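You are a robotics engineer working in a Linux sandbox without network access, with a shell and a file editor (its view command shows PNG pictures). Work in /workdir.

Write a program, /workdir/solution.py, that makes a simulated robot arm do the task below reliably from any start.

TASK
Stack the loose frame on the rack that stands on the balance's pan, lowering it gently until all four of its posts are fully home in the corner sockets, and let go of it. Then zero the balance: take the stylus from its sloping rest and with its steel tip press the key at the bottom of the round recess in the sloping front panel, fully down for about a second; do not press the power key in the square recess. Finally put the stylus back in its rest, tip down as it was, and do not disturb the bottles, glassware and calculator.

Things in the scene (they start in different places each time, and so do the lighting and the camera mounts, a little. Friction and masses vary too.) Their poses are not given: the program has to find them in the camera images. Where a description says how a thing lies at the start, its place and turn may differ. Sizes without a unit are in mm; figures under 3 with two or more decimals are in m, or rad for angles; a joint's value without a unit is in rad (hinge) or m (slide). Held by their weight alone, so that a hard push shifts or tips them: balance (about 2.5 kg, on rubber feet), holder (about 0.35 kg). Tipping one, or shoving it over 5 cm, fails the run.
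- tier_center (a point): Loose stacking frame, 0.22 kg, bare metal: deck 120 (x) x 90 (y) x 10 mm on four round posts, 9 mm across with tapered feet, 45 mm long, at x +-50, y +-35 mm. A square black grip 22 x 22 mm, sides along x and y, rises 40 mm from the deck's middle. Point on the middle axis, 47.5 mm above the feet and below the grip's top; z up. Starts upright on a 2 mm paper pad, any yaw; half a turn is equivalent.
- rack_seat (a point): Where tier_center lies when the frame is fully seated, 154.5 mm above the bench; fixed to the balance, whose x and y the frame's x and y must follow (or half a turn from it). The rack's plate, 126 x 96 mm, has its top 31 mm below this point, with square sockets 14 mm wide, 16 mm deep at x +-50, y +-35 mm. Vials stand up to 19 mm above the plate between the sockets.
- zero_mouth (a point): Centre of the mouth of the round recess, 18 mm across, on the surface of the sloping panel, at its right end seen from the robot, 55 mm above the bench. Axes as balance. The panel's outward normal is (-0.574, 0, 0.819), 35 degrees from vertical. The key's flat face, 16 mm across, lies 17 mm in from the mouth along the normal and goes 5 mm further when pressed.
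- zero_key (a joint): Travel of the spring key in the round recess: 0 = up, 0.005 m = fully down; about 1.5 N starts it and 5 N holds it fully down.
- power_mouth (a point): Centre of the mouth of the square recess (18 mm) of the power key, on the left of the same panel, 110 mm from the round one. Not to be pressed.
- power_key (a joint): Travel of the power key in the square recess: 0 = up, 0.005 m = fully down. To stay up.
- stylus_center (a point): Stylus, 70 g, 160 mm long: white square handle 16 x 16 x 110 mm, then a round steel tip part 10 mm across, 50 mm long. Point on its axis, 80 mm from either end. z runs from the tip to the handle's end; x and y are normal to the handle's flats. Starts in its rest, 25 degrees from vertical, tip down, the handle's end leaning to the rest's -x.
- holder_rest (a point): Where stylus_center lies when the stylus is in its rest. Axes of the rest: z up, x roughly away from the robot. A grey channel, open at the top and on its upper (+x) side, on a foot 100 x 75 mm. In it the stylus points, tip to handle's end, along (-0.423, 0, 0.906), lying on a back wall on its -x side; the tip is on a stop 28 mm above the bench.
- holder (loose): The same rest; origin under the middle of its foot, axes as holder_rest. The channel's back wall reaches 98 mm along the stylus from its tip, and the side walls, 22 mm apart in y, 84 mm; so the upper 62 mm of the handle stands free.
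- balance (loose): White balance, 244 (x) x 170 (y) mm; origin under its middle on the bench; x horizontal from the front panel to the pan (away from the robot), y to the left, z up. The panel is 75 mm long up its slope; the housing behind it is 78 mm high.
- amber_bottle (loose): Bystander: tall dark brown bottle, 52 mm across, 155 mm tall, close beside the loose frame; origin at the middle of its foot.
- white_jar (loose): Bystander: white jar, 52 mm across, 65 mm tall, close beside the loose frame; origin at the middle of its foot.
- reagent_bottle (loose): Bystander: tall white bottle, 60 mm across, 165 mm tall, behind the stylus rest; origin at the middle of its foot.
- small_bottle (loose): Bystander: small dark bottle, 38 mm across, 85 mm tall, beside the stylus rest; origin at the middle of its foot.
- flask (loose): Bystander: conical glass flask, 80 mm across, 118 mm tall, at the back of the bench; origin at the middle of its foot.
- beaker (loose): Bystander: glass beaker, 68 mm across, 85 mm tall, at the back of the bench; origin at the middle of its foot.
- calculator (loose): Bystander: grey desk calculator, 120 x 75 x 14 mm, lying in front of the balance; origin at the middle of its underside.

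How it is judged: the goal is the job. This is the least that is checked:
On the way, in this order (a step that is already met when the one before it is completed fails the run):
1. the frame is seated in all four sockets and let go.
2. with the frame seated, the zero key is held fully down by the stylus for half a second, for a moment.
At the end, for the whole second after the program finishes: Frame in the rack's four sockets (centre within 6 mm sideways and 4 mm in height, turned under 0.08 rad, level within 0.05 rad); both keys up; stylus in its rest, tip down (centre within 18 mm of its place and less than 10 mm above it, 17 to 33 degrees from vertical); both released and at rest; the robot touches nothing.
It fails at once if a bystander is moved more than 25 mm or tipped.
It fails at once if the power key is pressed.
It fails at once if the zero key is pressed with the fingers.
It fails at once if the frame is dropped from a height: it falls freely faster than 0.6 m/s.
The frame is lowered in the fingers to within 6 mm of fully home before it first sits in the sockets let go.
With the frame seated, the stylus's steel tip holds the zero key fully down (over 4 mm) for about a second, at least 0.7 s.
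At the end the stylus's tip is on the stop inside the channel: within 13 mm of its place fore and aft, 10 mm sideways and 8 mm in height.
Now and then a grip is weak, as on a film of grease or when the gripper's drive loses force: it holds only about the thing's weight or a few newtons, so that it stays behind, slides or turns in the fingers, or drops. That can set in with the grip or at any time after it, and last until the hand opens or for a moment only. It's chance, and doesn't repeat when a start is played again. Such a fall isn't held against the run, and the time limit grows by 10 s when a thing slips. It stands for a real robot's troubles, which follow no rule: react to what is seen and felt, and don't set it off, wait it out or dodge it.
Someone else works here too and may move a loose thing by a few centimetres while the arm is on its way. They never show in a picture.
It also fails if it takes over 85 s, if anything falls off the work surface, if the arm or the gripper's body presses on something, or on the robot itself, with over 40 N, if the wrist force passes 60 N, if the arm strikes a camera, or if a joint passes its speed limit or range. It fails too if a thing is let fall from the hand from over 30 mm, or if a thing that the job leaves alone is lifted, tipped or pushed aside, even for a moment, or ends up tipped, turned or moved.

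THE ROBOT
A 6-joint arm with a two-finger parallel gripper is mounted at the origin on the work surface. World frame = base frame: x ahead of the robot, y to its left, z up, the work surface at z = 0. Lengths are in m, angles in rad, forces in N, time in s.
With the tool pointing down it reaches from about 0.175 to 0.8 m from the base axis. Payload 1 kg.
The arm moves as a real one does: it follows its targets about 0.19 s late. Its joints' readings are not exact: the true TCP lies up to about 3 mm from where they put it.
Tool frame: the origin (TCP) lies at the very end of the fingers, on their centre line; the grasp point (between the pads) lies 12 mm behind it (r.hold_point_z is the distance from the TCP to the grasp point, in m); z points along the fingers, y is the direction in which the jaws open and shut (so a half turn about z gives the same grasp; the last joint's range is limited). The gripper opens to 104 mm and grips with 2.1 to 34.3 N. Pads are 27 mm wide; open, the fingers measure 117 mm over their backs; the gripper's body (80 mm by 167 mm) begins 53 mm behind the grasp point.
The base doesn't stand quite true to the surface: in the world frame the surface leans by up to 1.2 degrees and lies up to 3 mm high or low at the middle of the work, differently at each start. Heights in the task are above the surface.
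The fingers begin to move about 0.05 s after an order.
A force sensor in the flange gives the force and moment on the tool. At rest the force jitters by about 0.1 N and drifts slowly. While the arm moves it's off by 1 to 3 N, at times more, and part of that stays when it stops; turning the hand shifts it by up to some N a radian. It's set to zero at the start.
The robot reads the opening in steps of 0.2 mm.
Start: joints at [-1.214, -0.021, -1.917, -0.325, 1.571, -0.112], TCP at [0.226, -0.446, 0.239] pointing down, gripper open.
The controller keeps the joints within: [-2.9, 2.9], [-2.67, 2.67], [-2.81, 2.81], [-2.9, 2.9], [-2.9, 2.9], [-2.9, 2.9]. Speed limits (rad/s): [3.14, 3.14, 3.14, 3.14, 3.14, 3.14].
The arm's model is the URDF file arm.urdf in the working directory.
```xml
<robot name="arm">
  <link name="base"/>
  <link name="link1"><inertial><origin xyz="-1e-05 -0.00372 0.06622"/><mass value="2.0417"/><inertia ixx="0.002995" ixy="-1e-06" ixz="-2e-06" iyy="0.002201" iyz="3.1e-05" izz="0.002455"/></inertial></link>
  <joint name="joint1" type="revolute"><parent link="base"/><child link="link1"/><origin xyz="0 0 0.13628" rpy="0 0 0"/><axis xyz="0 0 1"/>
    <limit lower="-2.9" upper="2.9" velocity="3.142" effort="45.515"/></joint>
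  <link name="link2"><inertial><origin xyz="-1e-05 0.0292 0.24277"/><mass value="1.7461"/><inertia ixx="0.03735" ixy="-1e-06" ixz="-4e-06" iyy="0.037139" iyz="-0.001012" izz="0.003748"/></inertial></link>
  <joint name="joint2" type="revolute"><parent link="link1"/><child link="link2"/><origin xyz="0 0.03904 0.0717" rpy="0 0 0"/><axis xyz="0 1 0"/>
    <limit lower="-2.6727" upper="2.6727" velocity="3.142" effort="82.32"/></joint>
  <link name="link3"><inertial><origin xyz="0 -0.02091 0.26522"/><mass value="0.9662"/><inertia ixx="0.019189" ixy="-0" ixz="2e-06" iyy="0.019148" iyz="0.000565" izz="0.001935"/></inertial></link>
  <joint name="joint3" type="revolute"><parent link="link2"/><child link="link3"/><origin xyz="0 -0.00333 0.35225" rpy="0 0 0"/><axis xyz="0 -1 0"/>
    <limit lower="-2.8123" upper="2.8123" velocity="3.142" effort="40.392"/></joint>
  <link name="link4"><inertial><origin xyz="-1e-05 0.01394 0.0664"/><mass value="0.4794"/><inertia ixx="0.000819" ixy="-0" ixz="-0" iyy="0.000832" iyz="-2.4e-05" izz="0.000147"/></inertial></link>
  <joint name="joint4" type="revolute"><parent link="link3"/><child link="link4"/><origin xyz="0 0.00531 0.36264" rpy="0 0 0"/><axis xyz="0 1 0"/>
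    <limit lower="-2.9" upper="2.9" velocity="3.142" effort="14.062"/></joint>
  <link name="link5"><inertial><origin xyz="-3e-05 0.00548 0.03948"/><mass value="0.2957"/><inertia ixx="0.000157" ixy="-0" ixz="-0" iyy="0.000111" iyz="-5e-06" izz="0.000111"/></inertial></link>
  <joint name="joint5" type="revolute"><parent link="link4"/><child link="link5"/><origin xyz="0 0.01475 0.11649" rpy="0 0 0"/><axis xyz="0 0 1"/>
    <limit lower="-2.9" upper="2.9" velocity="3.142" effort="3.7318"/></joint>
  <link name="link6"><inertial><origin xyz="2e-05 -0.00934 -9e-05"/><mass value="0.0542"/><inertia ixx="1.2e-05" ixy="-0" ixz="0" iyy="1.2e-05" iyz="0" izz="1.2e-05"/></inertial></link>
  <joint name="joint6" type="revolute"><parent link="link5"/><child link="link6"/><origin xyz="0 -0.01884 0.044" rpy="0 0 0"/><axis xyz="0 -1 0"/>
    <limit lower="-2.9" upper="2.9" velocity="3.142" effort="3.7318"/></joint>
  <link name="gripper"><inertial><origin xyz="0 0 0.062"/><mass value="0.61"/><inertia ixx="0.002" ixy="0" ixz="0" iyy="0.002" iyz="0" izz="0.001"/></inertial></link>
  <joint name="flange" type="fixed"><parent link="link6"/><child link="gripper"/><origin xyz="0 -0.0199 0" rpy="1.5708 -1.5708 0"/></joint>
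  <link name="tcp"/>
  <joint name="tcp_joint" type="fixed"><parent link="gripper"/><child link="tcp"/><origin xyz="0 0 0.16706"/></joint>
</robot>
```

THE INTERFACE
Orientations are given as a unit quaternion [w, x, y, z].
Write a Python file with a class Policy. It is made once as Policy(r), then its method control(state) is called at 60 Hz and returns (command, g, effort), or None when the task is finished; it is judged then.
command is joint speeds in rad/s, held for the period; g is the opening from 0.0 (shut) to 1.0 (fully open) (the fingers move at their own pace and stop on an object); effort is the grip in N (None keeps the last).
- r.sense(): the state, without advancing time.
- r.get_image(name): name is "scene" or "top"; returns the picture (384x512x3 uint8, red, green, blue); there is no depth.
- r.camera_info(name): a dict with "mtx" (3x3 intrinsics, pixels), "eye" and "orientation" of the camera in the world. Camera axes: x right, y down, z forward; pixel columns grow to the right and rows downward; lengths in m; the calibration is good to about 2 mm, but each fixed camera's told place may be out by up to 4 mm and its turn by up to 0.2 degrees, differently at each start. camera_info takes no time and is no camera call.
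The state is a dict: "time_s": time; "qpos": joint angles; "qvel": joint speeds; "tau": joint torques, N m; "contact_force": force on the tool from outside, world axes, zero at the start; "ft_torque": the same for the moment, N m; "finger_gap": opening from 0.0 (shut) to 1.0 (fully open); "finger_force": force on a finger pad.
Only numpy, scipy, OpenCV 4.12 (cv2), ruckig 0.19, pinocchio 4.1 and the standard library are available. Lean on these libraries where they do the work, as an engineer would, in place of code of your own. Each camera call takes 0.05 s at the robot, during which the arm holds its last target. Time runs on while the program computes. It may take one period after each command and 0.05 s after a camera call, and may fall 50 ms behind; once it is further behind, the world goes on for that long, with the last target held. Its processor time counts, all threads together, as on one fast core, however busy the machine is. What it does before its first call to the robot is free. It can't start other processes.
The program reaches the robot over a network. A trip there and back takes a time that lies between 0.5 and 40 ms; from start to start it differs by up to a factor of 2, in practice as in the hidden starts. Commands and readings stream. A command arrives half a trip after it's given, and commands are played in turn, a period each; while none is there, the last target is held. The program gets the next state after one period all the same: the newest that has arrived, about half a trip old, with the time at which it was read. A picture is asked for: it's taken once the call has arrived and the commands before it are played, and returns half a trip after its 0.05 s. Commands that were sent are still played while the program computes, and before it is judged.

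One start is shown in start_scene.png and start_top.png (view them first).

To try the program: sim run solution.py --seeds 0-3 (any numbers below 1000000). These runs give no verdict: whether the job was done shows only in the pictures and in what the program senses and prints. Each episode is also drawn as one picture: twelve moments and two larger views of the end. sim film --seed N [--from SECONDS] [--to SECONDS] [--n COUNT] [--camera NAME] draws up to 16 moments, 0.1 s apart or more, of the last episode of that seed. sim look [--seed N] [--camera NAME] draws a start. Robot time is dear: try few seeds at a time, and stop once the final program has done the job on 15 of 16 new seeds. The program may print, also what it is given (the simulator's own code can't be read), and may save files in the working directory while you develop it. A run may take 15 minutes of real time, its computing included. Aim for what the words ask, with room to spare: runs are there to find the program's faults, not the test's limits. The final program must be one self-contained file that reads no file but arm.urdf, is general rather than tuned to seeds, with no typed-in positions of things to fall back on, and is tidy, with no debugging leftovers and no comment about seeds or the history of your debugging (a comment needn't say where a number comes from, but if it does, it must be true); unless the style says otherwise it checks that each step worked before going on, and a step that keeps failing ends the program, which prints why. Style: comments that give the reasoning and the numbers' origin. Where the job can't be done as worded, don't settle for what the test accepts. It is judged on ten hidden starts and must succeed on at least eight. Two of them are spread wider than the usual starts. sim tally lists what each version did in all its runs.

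View /workdir/start_scene.png

View /workdir/start_top.png

```bash
cd /workdir; ls -la; sim --help; nproc; python3 -V; python3 -c "import matplotlib, PIL"
```

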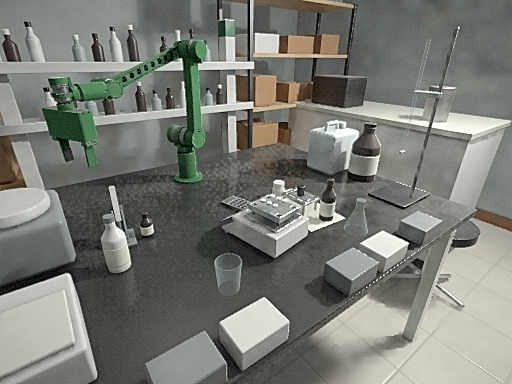

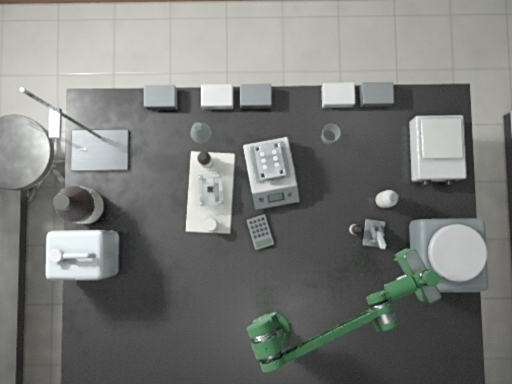

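```text
total 568
drwxr-xr-x  3 agent agent   4096 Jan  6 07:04 .
drwxr-xr-x 23 root  root    4096 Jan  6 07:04 ..
-rw-r--r--  1 agent agent   3043 Jan  1  1970 arm.urdf
drwxr-xr-x  2 agent agent   4096 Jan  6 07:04 pics
-rw-r--r--  1 agent agent 331152 Jan  1  1970 start_scene.png
-rw-r--r--  1 agent agent 233370 Jan  1  1970 start_top.png
usage: sim [-h] {run,look,film,tally} ...

positional arguments:
  {run,look,film,tally}

options:
  -h, --help            show this help message and exit
4
Python 3.13.15
Traceback (most recent call last):
  File "<string>", line 1, in <module>
    import matplotlib, PIL
ModuleNotFoundError: No module named 'matplotlib'
```

```bash
cd /workdir; for c in run look film tally; do sim $c --help; done; ls pics; cat arm.urdf | head -5; pip list 2>/dev/null
cat > crop.py <<E
import cv2,sys
f,x0,y0,x1,y1,s=sys.argv[1],*map(int,sys.argv[2:7])
im=cv2.imread(f)[y0:y1,x0:x1]
cv2.imwrite(sys.argv[7],cv2.resize(im,None,fx=s,fy=s,interpolation=cv2.INTER_CUBIC))
E
python3 crop.py start_top.png 170 110 410 260 6 a.png; python3 crop.py start_scene.png 200 160 360 270 8 b.png;  python3 crop.py start_scene.png 80 170 180 280 8 c.png
```

View /workdir/a.png

View /workdir/b.png

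View /workdir/c.png

```text
usage: sim run [-h] [--seeds SEEDS] [--film] program

positional arguments:
  program

options:
  -h, --help     show this help message and exit
  --seeds SEEDS
  --film
usage: sim look [-h] [--seed SEED] [--camera CAMERA]

options:
  -h, --help       show this help message and exit
  --seed SEED
  --camera CAMERA
usage: sim film [-h] [--seed SEED] [--from START] [--to STOP] [--n N]
                [--camera CAMERA]

options:
  -h, --help       show this help message and exit
  --seed SEED
  --from START
  --to STOP
  --n N
  --camera CAMERA
usage: sim tally [-h] [program]

positional arguments:
  program

options:
  -h, --help  show this help message and exit
<robot name="arm">
  <link name="base"/>
  <link name="link1"><inertial><origin xyz="-1e-05 -0.00372 0.06622"/><mass value="2.0417"/><inertia ixx="0.002995" ixy="-1e-06" ixz="-2e-06" iyy="0.002201" iyz="3.1e-05" izz="0.002455"/></inertial></link>
  <joint name="joint1" type="revolute"><parent link="base"/><child link="link1"/><origin xyz="0 0 0.13628" rpy="0 0 0"/><axis xyz="0 0 1"/>
    <limit lower="-2.9" upper="2.9" velocity="3.142" effort="45.515"/></joint>
```

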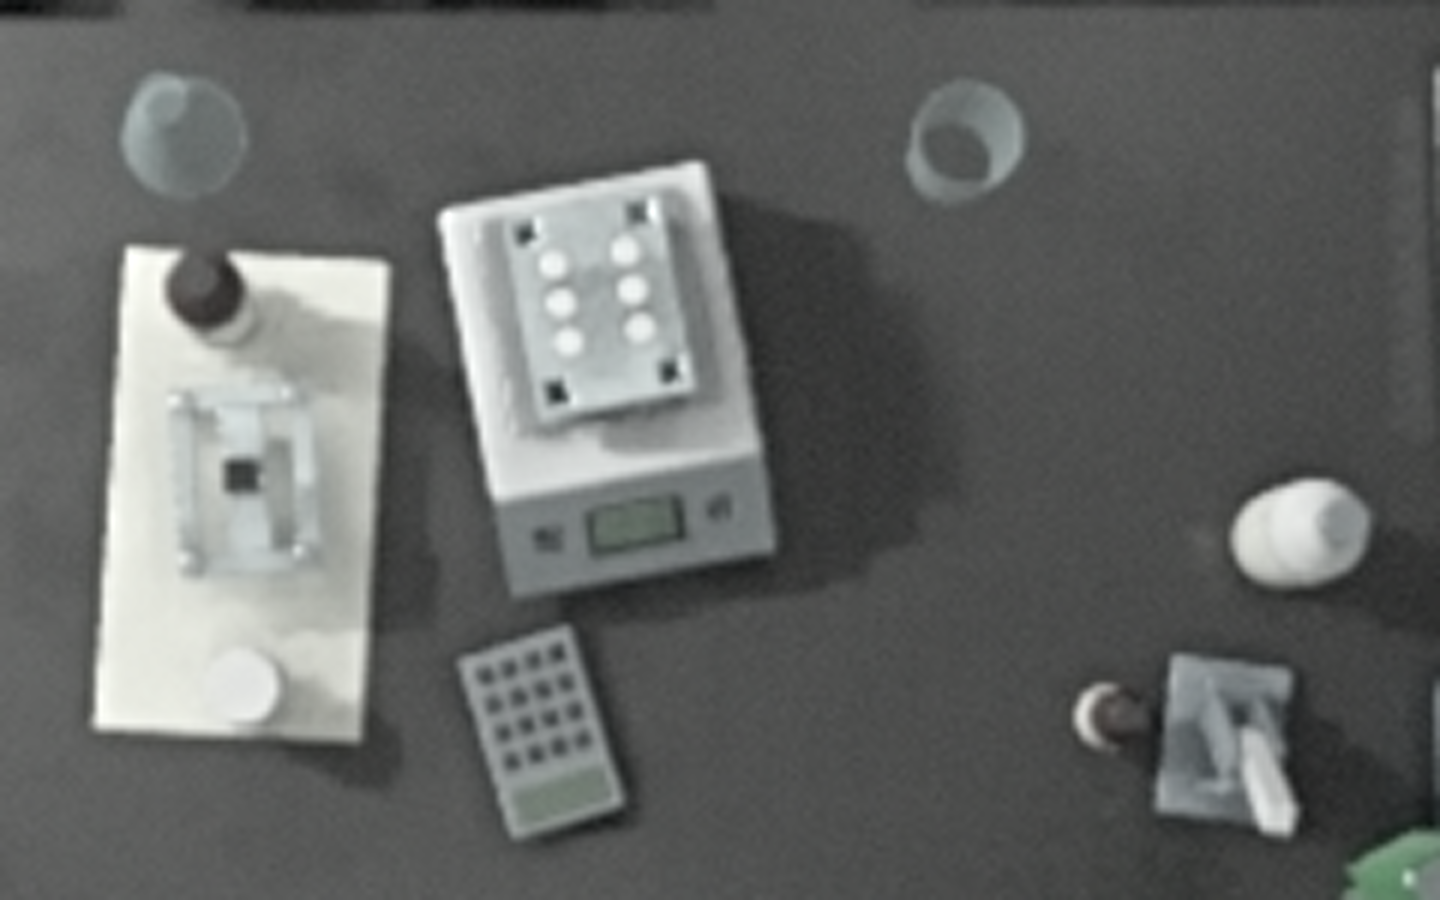

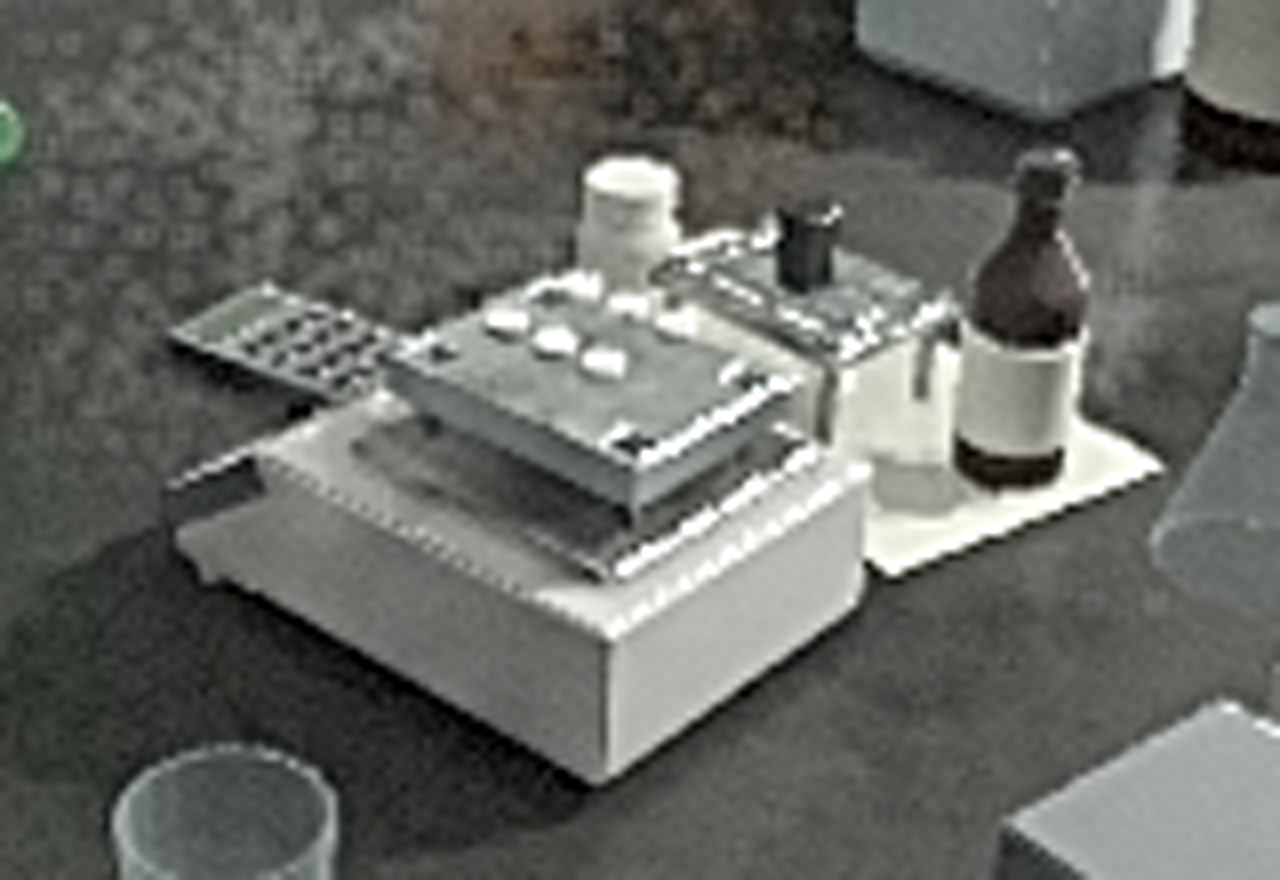

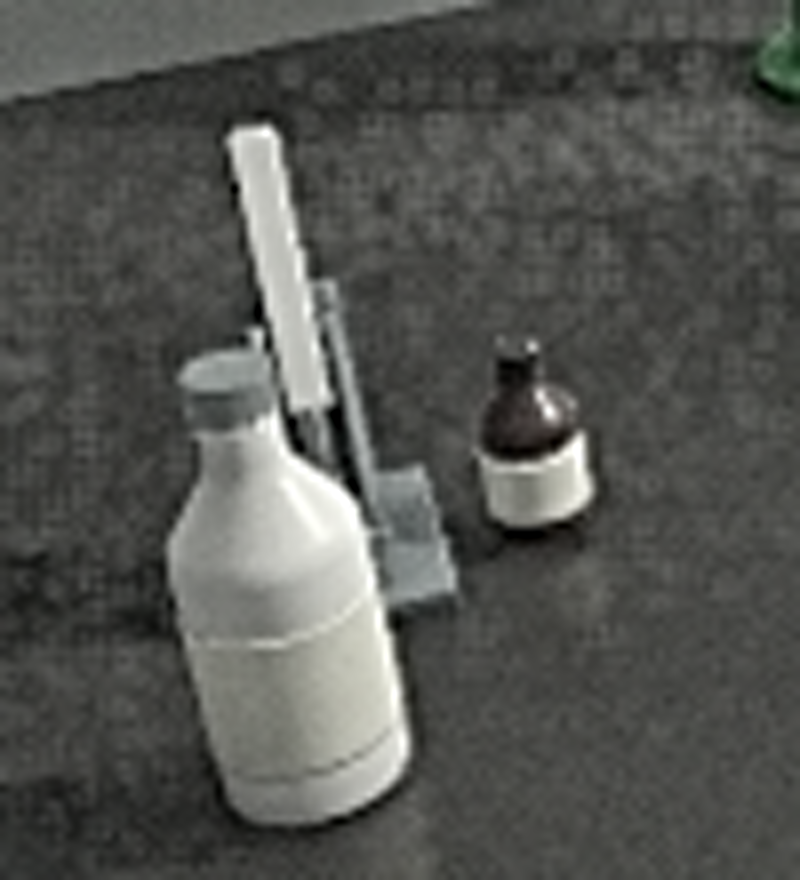

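```bash
cd /workdir; mkdir -p data; cat > cap.py <<E
import numpy as np, pickle, time, os
class Policy:
    def __init__(s,r):
        s.r=r
    def control(s,st):
        r=s.r; d={'st':st}
        for n in('top','scene'):
            d[n]=[r.get_image(n) for _ in range(3)]; d[n+'_info']=r.camera_info(n)
        k=len(os.listdir('data'))
        print(k,st,d['top_info'],d['scene_info'],r.hold_point_z,[a for a in dir(r) if a[0]!='_'],r.sense()['time_s'])
        pickle.dump(d,open('data/%f.pkl'%time.time(),'wb'))
        return None
E
time sim run cap.py --seeds 0-1; ls data pics
```

```text
seed 0: ran (1.63 s)
  peaks (forces smoothed over 0.04 s; joint_speed as a share of its limit): {'wrist_N': 0.01, 'joint_speed': 0.0}
  printed:
    0 {'time_s': 0.0, 'qpos': array([-1.21171212, -0.02056619, -1.92026657, -0.32020634,  1.57249808,
           -0.11177639]), 'qvel': array([ 4.87233379e-04, -6.72370531e-04, -1.15792141e-03, -4.11553735e-04,
            2.15854933e-04,  7.26587980e-06]), 'tau': array([-4.75323129e-02, -1.04417872e+01,  9.13559820e+00, -1.82037326e+00,
           -2.03675337e-02,  2.33203181e-03]), 'contact_force': array([0., 0., 0.]), 'ft_torque': array([-6.89360063e-05, -9.69951632e-04,  5.86733829e-04]), 'finger_force': 0.0, 'finger_gap': 1.0} {'mtx': array([[489.45731024,   0.        , 261.72548993],
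           [  0.        , 489.45731024, 194.8228129 ],
           [  0.        ,   0.        ,   1.        ]]), 'eye': array([ 0.35240937, -0.01490209,  1.868815  ]), 'orientation': array([ 0.0334607 , -0.70421209,  0.70870757, -0.02644434])} {'mtx': array([[288.9478579 ,   0.        , 252.65023194],
           [  0.        , 288.9478579 , 193.33994542],
           [  0.        ,   0.        ,   1.        ]]), 'eye': array([ 1.20648347, -0.51472102,  0.5505019 ]), 'orientation': array([-0.47239981,  0.75655046,  0.38692982, -0.23399816])} 0.0115 ['PlanningError', 'camera_info', 'get_image', 'hold_point_z', 'sense'] 0.3333
seed 1: ran (1.63 s)
  peaks (forces smoothed over 0.04 s; joint_speed as a share of its limit): {'wrist_N': 0.01, 'joint_speed': 0.0}
  printed:
    1 {'time_s': 0.0, 'qpos': array([-1.21595815, -0.02055487, -1.92028293, -0.32025653,  1.5690373 ,
           -0.11191122]), 'qvel': array([-6.18254341e-05, -2.72552222e-04, -1.01030537e-03,  7.76244050e-05,
            7.43214081e-04,  8.52014589e-04]), 'tau': array([ 1.78808324e-01, -1.05086987e+01,  9.12295006e+00, -1.80261273e+00,
            3.61235216e-02,  5.67009226e-03]), 'contact_force': array([0., 0., 0.]), 'ft_torque': array([0.01124229, 0.00749443, 0.00423622]), 'finger_force': 0.0, 'finger_gap': 1.0} {'mtx': array([[489.45731024,   0.        , 261.72548993],
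           [  0.        , 489.45731024, 194.8228129 ],
           [  0.        ,   0.        ,   1.        ]]), 'eye': array([0.36804267, 0.0177921 , 1.89116758]), 'orientation': array([ 0.0264827 , -0.69941743,  0.71374597, -0.02608851])} {'mtx': array([[288.9478579 ,   0.        , 252.65023194],
           [  0.        , 288.9478579 , 193.33994542],
           [  0.        ,   0.        ,   1.        ]]), 'eye': array([ 1.21668006, -0.52999712,  0.50603828]), 'orientation': array([-0.48911385,  0.75194238,  0.36953587, -0.24247379])} 0.0115 ['PlanningError', 'camera_info', 'get_image', 'hold_point_z', 'sense'] 0.3333
2 run
data:
1799219129.164113.pkl
1799219129.167512.pkl

pics:

real	0m3.700s
user	0m0.027s
sys	0m0.000s
```

```bash
cd /workdir; sim run cap.py --seeds 2-23 | grep -c ran; ls data pics | head -50
cat > common.py <<E
import numpy as np,cv2,pickle,glob
from scipy.spatial.transform import Rotation as Rot
D=[pickle.load(open(f,'rb')) for f in sorted(glob.glob('/workdir/data/*.pkl'))]
def proj(info,P):
    q=info['orientation'];R=Rot.from_quat([*q[1:],q[0]]).as_matrix()
    c=(np.asarray(P)-info['eye'])@R
    u=c@info['mtx'].T
    return u[...,:2]/u[...,2:]
def save(f,im): cv2.imwrite(f,np.ascontiguousarray(np.clip(im,0,255).astype(np.uint8)[...,::-1]))
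def tile(L,n):
    L=list(L)
    while len(L)%n: L.append(np.zeros_like(L[0]))
    return np.vstack([np.hstack(L[i:i+n]) for i in range(0,len(L),n)])
E
python3 -c "
from common import *
save('a.png',tile([cv2.resize(d['top'][0][90:290,140:440],None,fx=1.6,fy=1.6,interpolation=cv2.INTER_CUBIC) for d in D],4))
save('b.png',tile([cv2.resize(d['scene'][0][140:310,60:400],None,fx=1.4,fy=1.4,interpolation=cv2.INTER_CUBIC) for d in D],4))
for d in D: print(d['top_info']['eye'],d['scene_info']['eye'],d['top_info']['mtx'][0],np.std(d['top'][0].astype(float)-d['top'][1]),np.std(d['scene'][0].astype(float)-d['scene'][1]))
"
```

View /workdir/a.png

View /workdir/b.png

```text
22
data:
1799219129.164113.pkl
1799219129.167512.pkl
1799219147.201599.pkl
1799219147.224921.pkl
1799219147.231298.pkl
1799219147.353691.pkl
1799219151.363843.pkl
1799219151.561317.pkl
1799219151.566300.pkl
1799219151.720716.pkl
1799219155.879578.pkl
1799219156.018391.pkl
1799219156.082120.pkl
1799219156.128420.pkl
1799219160.046873.pkl
1799219160.289525.pkl
1799219160.498132.pkl
1799219160.523804.pkl
1799219164.297017.pkl
1799219164.529149.pkl
1799219164.748930.pkl
1799219164.762038.pkl
1799219167.967393.pkl
1799219168.099081.pkl

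pics:
[ 0.35240937 -0.01490209  1.868815  ] [ 1.20648347 -0.51472102  0.5505019 ] [489.45731024   0.         261.72548993] 2.08137579078335 4.237308126059406
[0.36804267 0.0177921  1.89116758] [ 1.21668006 -0.52999712  0.50603828] [489.45731024   0.         261.72548993] 2.2507046223030587 4.1969465349942245
[0.33974676 0.00738245 1.89097806] [ 1.22433477 -0.5114927   0.53640529] [489.45731024   0.         261.72548993] 2.106789615482125 6.353587036124548
[0.32212302 0.00582015 1.88791917] [ 1.21395409 -0.52305314  0.55176213] [489.45731024   0.         261.72548993] 2.0759380215225636 4.307803380846146
[ 0.34634037 -0.00409487  1.87944426] [ 1.21185821 -0.53122738  0.5302003 ] [489.45731024   0.         261.72548993] 2.1614271594796866 4.200029491892744
[0.35964889 0.00959468 1.8979378 ] [ 1.22893575 -0.49231142  0.53691835] [489.45731024   0.         261.72548993] 2.0229648426868585 4.3312698414019675
[ 0.40053268 -0.00483177  1.88514376] [ 1.21521438 -0.51792971  0.53710452] [489.45731024   0.         261.72548993] 2.112436688703145 4.6726775631558
[0.38079749 0.02892459 1.88370024] [ 1.24200465 -0.5096849   0.51132457] [489.45731024   0.         261.72548993] 2.130359244541086 4.385893949348731
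[ 0.31649104 -0.02305235  1.87191337] [ 1.19622305 -0.53577743  0.51529172] [489.45731024   0.         261.72548993] 2.0296693501181715 4.210922298452232
[0.37024965 0.02808461 1.8936871 ] [ 1.22209313 -0.49887402  0.52077424] [489.45731024   0.         261.72548993] 2.1240000948990807 4.233289892757703
[ 0.39818092 -0.00656411  1.90172542] [ 1.21671178 -0.50951037  0.52638965] [489.45731024   0.         261.72548993] 2.0384308825707826 4.198159618077566
[0.32899804 0.02071594 1.89474869] [ 1.19716586 -0.48911412  0.54658628] [489.45731024   0.         261.72548993] 2.094929029103841 4.257214156592299
[0.3316082  0.04076918 1.88109595] [ 1.20580598 -0.49905295  0.56717935] [489.45731024   0.         261.72548993] 2.296424520274341 4.008494967589842
[0.39203089 0.002459   1.89538889] [ 1.23767226 -0.51192101  0.53310627] [489.45731024   0.         261.72548993] 2.0552668918902155 4.399137986437074
[0.34974182 0.0282709  1.88402292] [ 1.22065056 -0.51638308  0.54496754] [489.45731024   0.         261.72548993] 2.213556293706598 3.9478273478161308
[ 0.33524145 -0.00840749  1.88956908] [ 1.20703054 -0.54159689  0.5192366 ] [489.45731024   0.         261.72548993] 2.050169581938263 4.09277576993334
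[0.35385327 0.00925452 1.89323942] [ 1.23162209 -0.50916121  0.53398302] [489.45731024   0.         261.72548993] 2.122067807906018 6.168602964827872
[ 0.3665343  -0.00223471  1.87920413] [ 1.21582737 -0.534423    0.53544085] [489.45731024   0.         261.72548993] 2.016136768175823 4.546251282438447
[ 0.32430559 -0.00702322  1.89250189] [ 1.20971638 -0.50758393  0.53407781] [489.45731024   0.         261.72548993] 2.245147511053822 6.034810966620987
[ 0.346846   -0.01159171  1.88636871] [ 1.22940355 -0.52211719  0.53395835] [489.45731024   0.         261.72548993] 2.0610565388542637 4.3299939604198325
[0.34552492 0.05681149 1.89180538] [ 1.21222774 -0.51719446  0.57178995] [489.45731024   0.         261.72548993] 2.0481485508117454 5.082410735715938
[0.40103137 0.04931253 1.87983976] [ 1.21784728 -0.52315989  0.548023  ] [489.45731024   0.         261.72548993] 2.06200207652232 4.414895853337875
[0.35665214 0.01549144 1.86469327] [ 1.2240937  -0.49124382  0.54522265] [489.45731024   0.         261.72548993] 2.1158313161231614 6.357862571106787
[0.34538659 0.04093231 1.90292837] [ 1.21009724 -0.49991061  0.54440404] [489.45731024   0.         261.72548993] 2.042819662333046 4.385142193010843
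```

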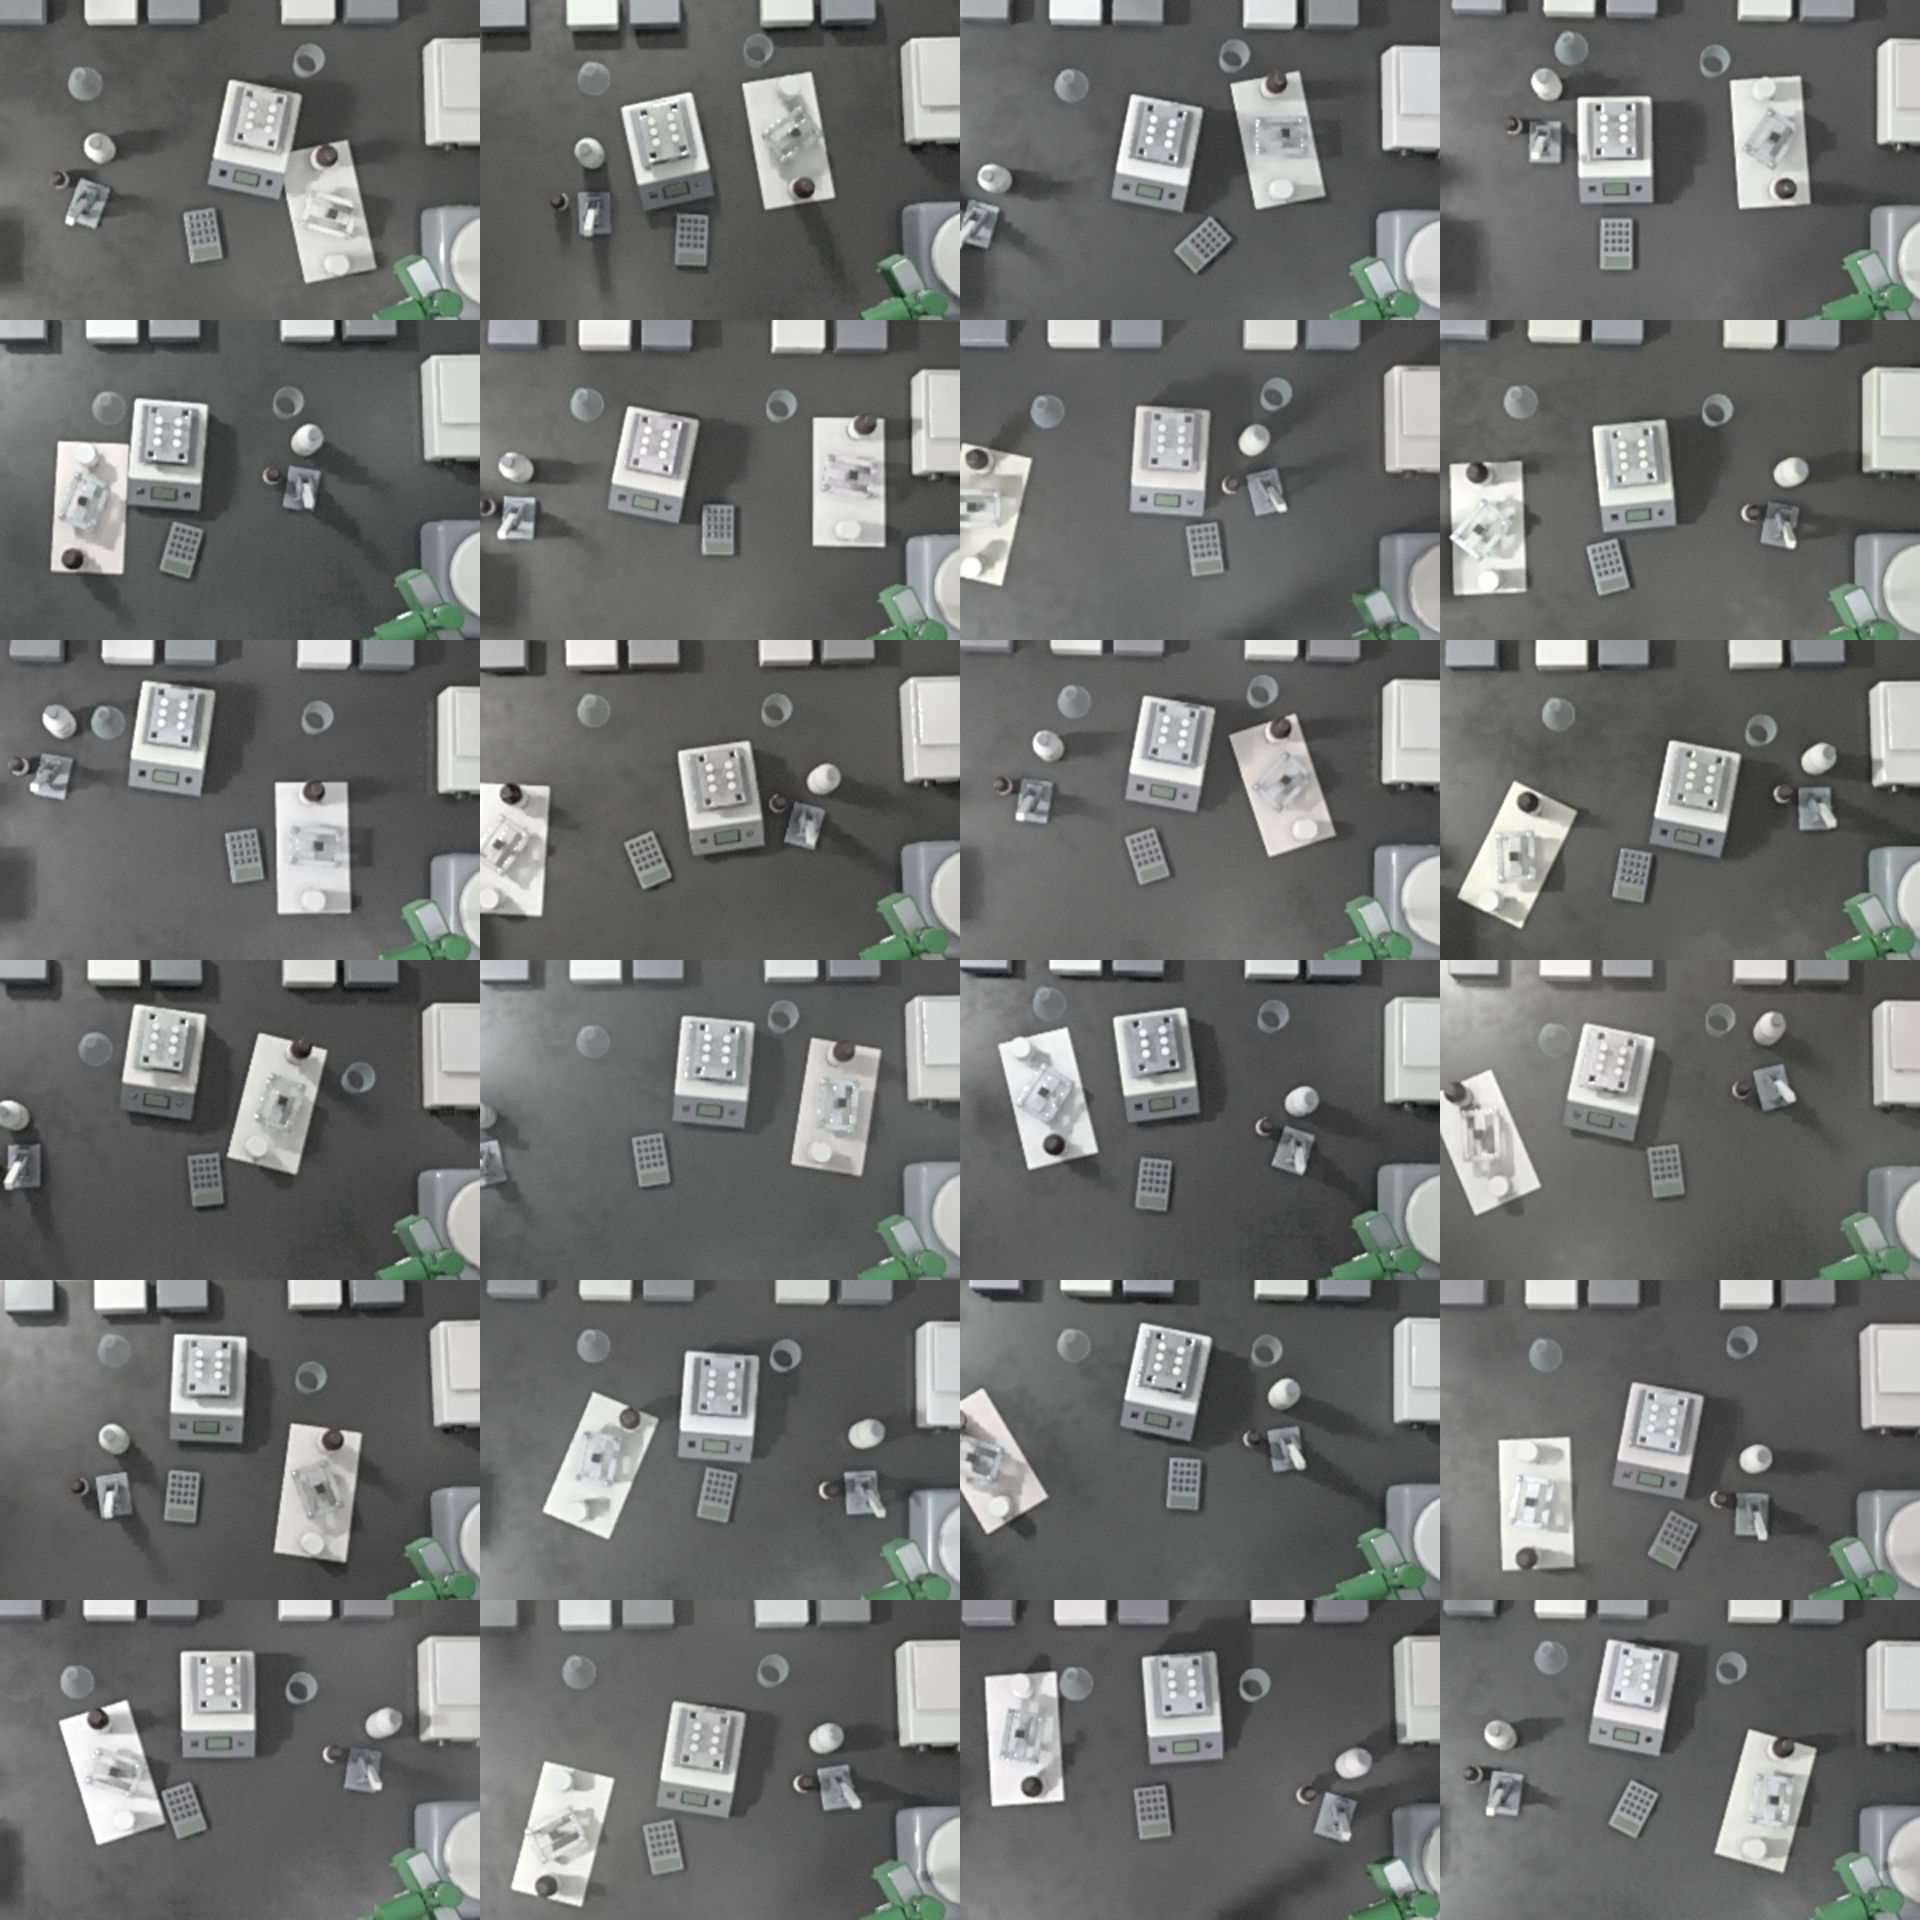

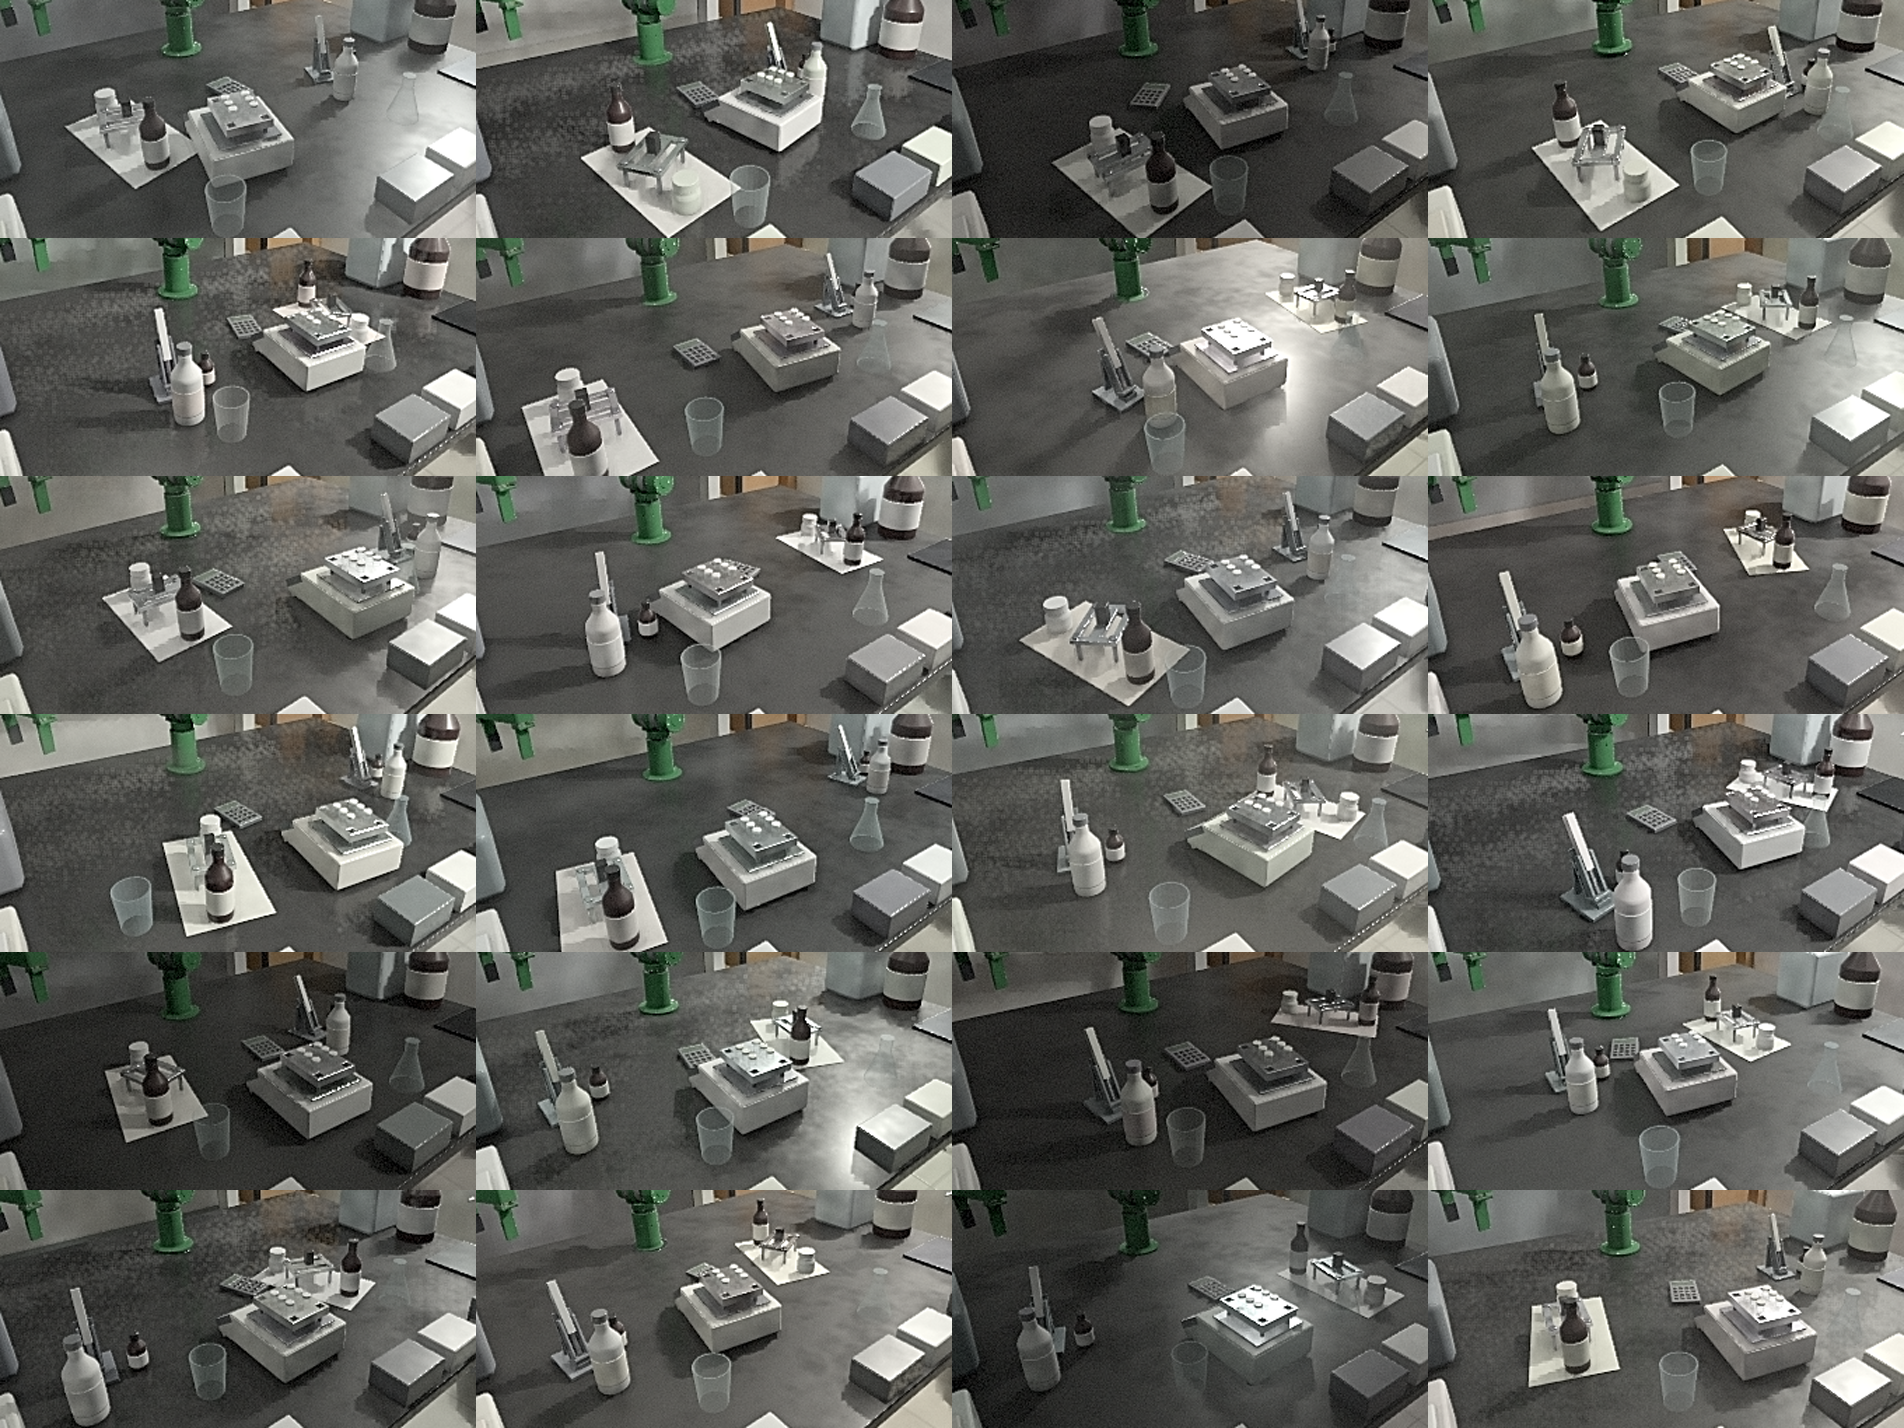

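```bash
cd /workdir; sim look --seed 3; sim look --seed 3 --camera foo; sim film --seed 3 --n 1; ls -la pics . ; python3 -c "
from common import *
m=lambda d,n:np.mean(d[n],0)
save('a.png',np.hstack([cv2.resize(m(D[3],'scene')[50:190,20:140],None,fx=7,fy=7,interpolation=cv2.INTER_CUBIC),cv2.resize(m(D[3],'top')[220:360,350:470],None,fx=7,fy=7,interpolation=cv2.INTER_CUBIC)]))"
```

View /workdir/a.png

```text
picture: /workdir/pics/look_1.png
picture: /workdir/pics/part_0_3.png
.:
total 10704
drwxr-xr-x  4 agent agent    4096 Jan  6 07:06 .
drwxr-xr-x 23 root  root     4096 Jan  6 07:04 ..
-rw-r--r--  1 agent agent 4856544 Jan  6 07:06 a.png
-rw-r--r--  1 agent agent    3043 Jan  1  1970 arm.urdf
-rw-r--r--  1 agent agent 4905623 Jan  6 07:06 b.png
-rw-r--r--  1 agent agent  594135 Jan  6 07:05 c.png
-rw-r--r--  1 agent agent     486 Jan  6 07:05 cap.py
-rw-r--r--  1 agent agent     591 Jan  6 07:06 common.py
-rw-r--r--  1 agent agent     182 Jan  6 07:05 crop.py
drwxr-xr-x  2 agent agent    4096 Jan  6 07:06 data
drwxr-xr-x  2 agent agent    4096 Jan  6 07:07 pics
-rw-r--r--  1 agent agent  331152 Jan  1  1970 start_scene.png
-rw-r--r--  1 agent agent  233370 Jan  1  1970 start_top.png

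pics:
total 792
drwxr-xr-x 2 agent agent   4096 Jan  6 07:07 .
drwxr-xr-x 4 agent agent   4096 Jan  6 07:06 ..
-rw-r--r-- 1 agent agent 327356 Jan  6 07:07 look_1.png
-rw-r--r-- 1 agent agent 472333 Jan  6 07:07 part_0_3.png
refused: cameras: scene, top
```

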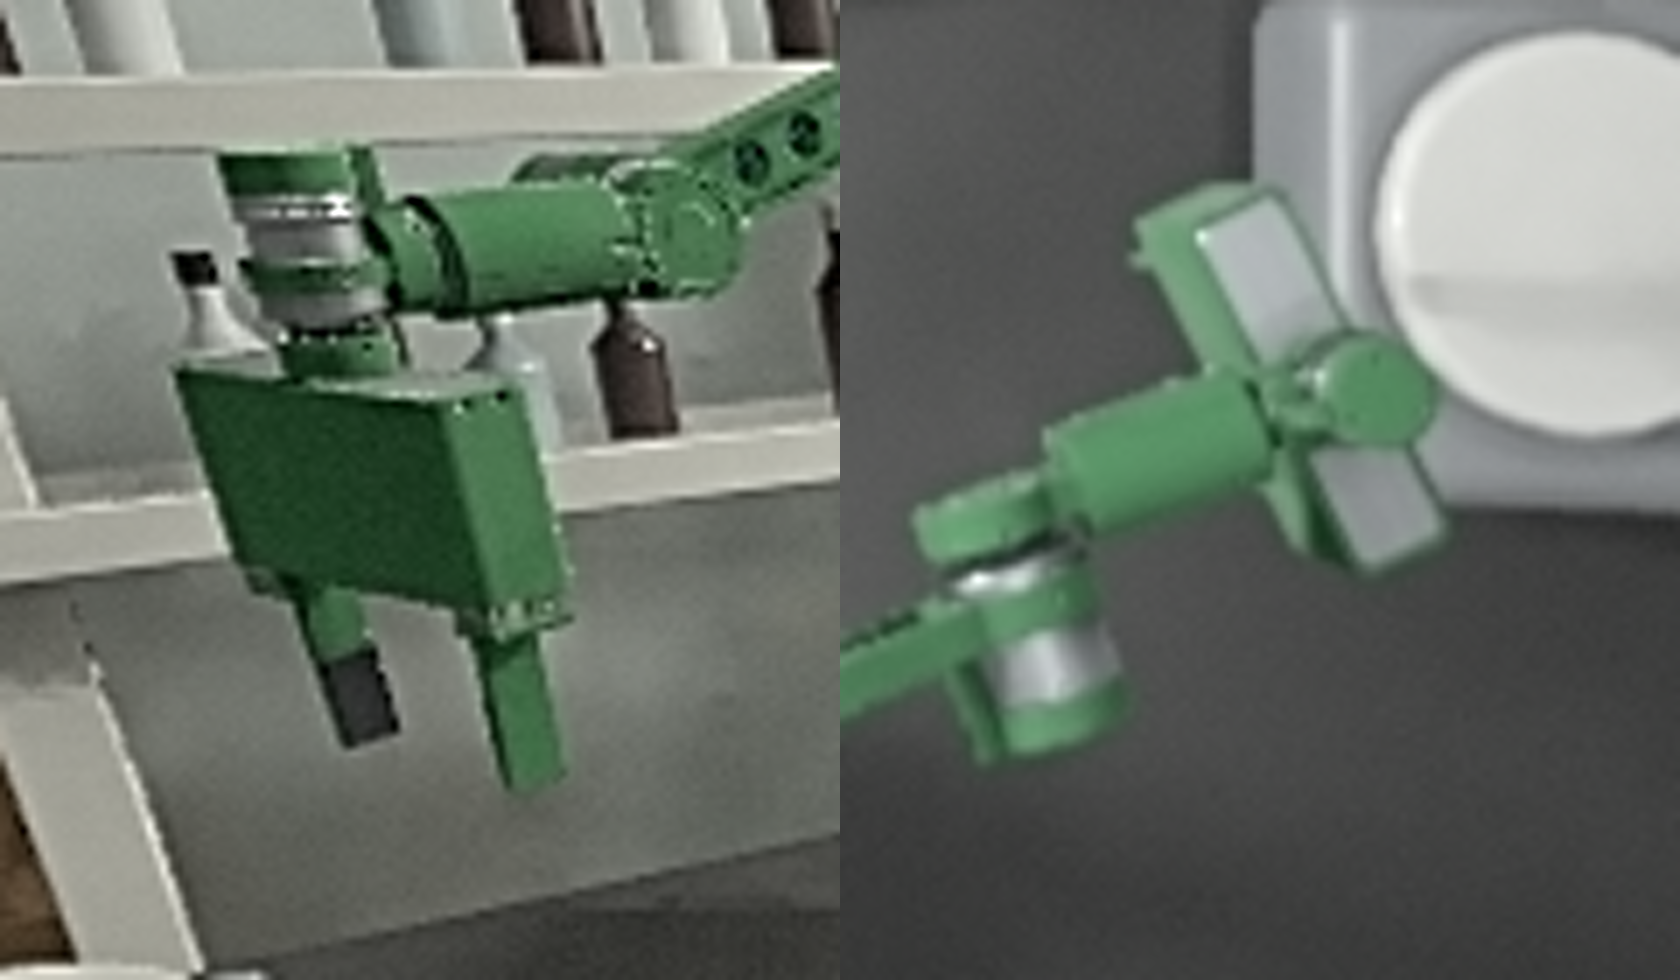

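```bash
cd /workdir; mkdir -p ex; cat > ex1.py <<'E'
import numpy as np, pickle, time, pinocchio as pin
from scipy.spatial.transform import Rotation as Rot
M=pin.buildModelFromUrdf('arm.urdf');Dt=M.createData();F=M.getFrameId('tcp')
def fk(q):
    pin.framesForwardKinematics(M,Dt,q);return Dt.oMf[F].homogeneous.copy()
def ik(T,q):
    q=q.copy()
    for _ in range(50):
        C=fk(q);e=np.r_[T[:3,3]-C[:3,3],pin.log3(T[:3,:3]@C[:3,:3].T)]
        if abs(e).max()<1e-7:break
        J=pin.computeFrameJacobian(M,Dt,q,F,pin.LOCAL_WORLD_ALIGNED);d=np.linalg.solve(J,e);q+=d*min(1,.3/abs(d).max())
    return q
def pose(p,yaw,tilt=0):
    T=np.eye(4);T[:3,3]=p;T[:3,:3]=Rot.from_euler('ZYX',[yaw,-tilt,0]).as_matrix()@np.diag([-1,1,-1.]);return T
class Policy:
    def __init__(s,r):
        s.r=r;s.gen=s.run();s.log=[];s.shots=[];s.g=1.
    def control(s,st):
        s.st=st
        try: v=next(s.gen)
        except StopIteration:
            pickle.dump((s.log,s.shots,{n:s.r.camera_info(n) for n in('top','scene')}),open('ex/%f.pkl'%time.time(),'wb'));return None
        s.q=s.q+v/60;s.log.append((st,s.q.copy()));return v,s.g,20
    def go(s,q,T):
        q0=s.q.copy();n=int(T*60)
        for i in range(1,n+1):
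            u=i/n;u=u**3*(10-15*u+6*u*u);yield (q0+(q-q0)*u-s.q)*60
        for i in range(45): yield np.zeros(6)
    def shot(s):
        s.shots.append((s.st,{n:s.r.get_image(n) for n in('top','scene')}))
    def run(s):
        s.q=s.st['qpos'].copy();print(fk(s.q))
        s.shot()
        for p,y,t,g in [((.6,-.3,.25),0,0,1),((.6,-.3,.25),.8,0,1),((.6,-.3,.25),-.8,0,.2),((.6,-.3,.25),-1.57,0,.2),((.58,0,.22),0,0,.2),((.58,0,.22),1.57,0,.5),((.36,0,.22),0,.17,.5),((.45,.35,.22),0,0,.5),((.45,.35,.22),1.,0,.5),((.4,-.3,.22),0,0,.5)]:
            q=ik(pose(p,y,t),s.q);print(q.round(2));s.g=g
            yield from s.go(q,max(.8,abs(q-s.q).max()*1.1));s.shot()
E
python3 -c "
from ex1 import *
q=np.array([-1.214, -0.021, -1.917, -0.325, 1.571, -0.112]);print(fk(q).round(3))
print(ik(pose((.6,-.3,.25),0),q))"
```

```text
[[ 0.452 -0.892  0.     0.226]
 [-0.892 -0.452  0.    -0.446]
 [-0.    -0.    -1.     0.238]
 [ 0.     0.     0.     1.   ]]
[-0.54688087  0.4466796  -1.31799724 -0.1938786   1.57079946  2.59470811]
```

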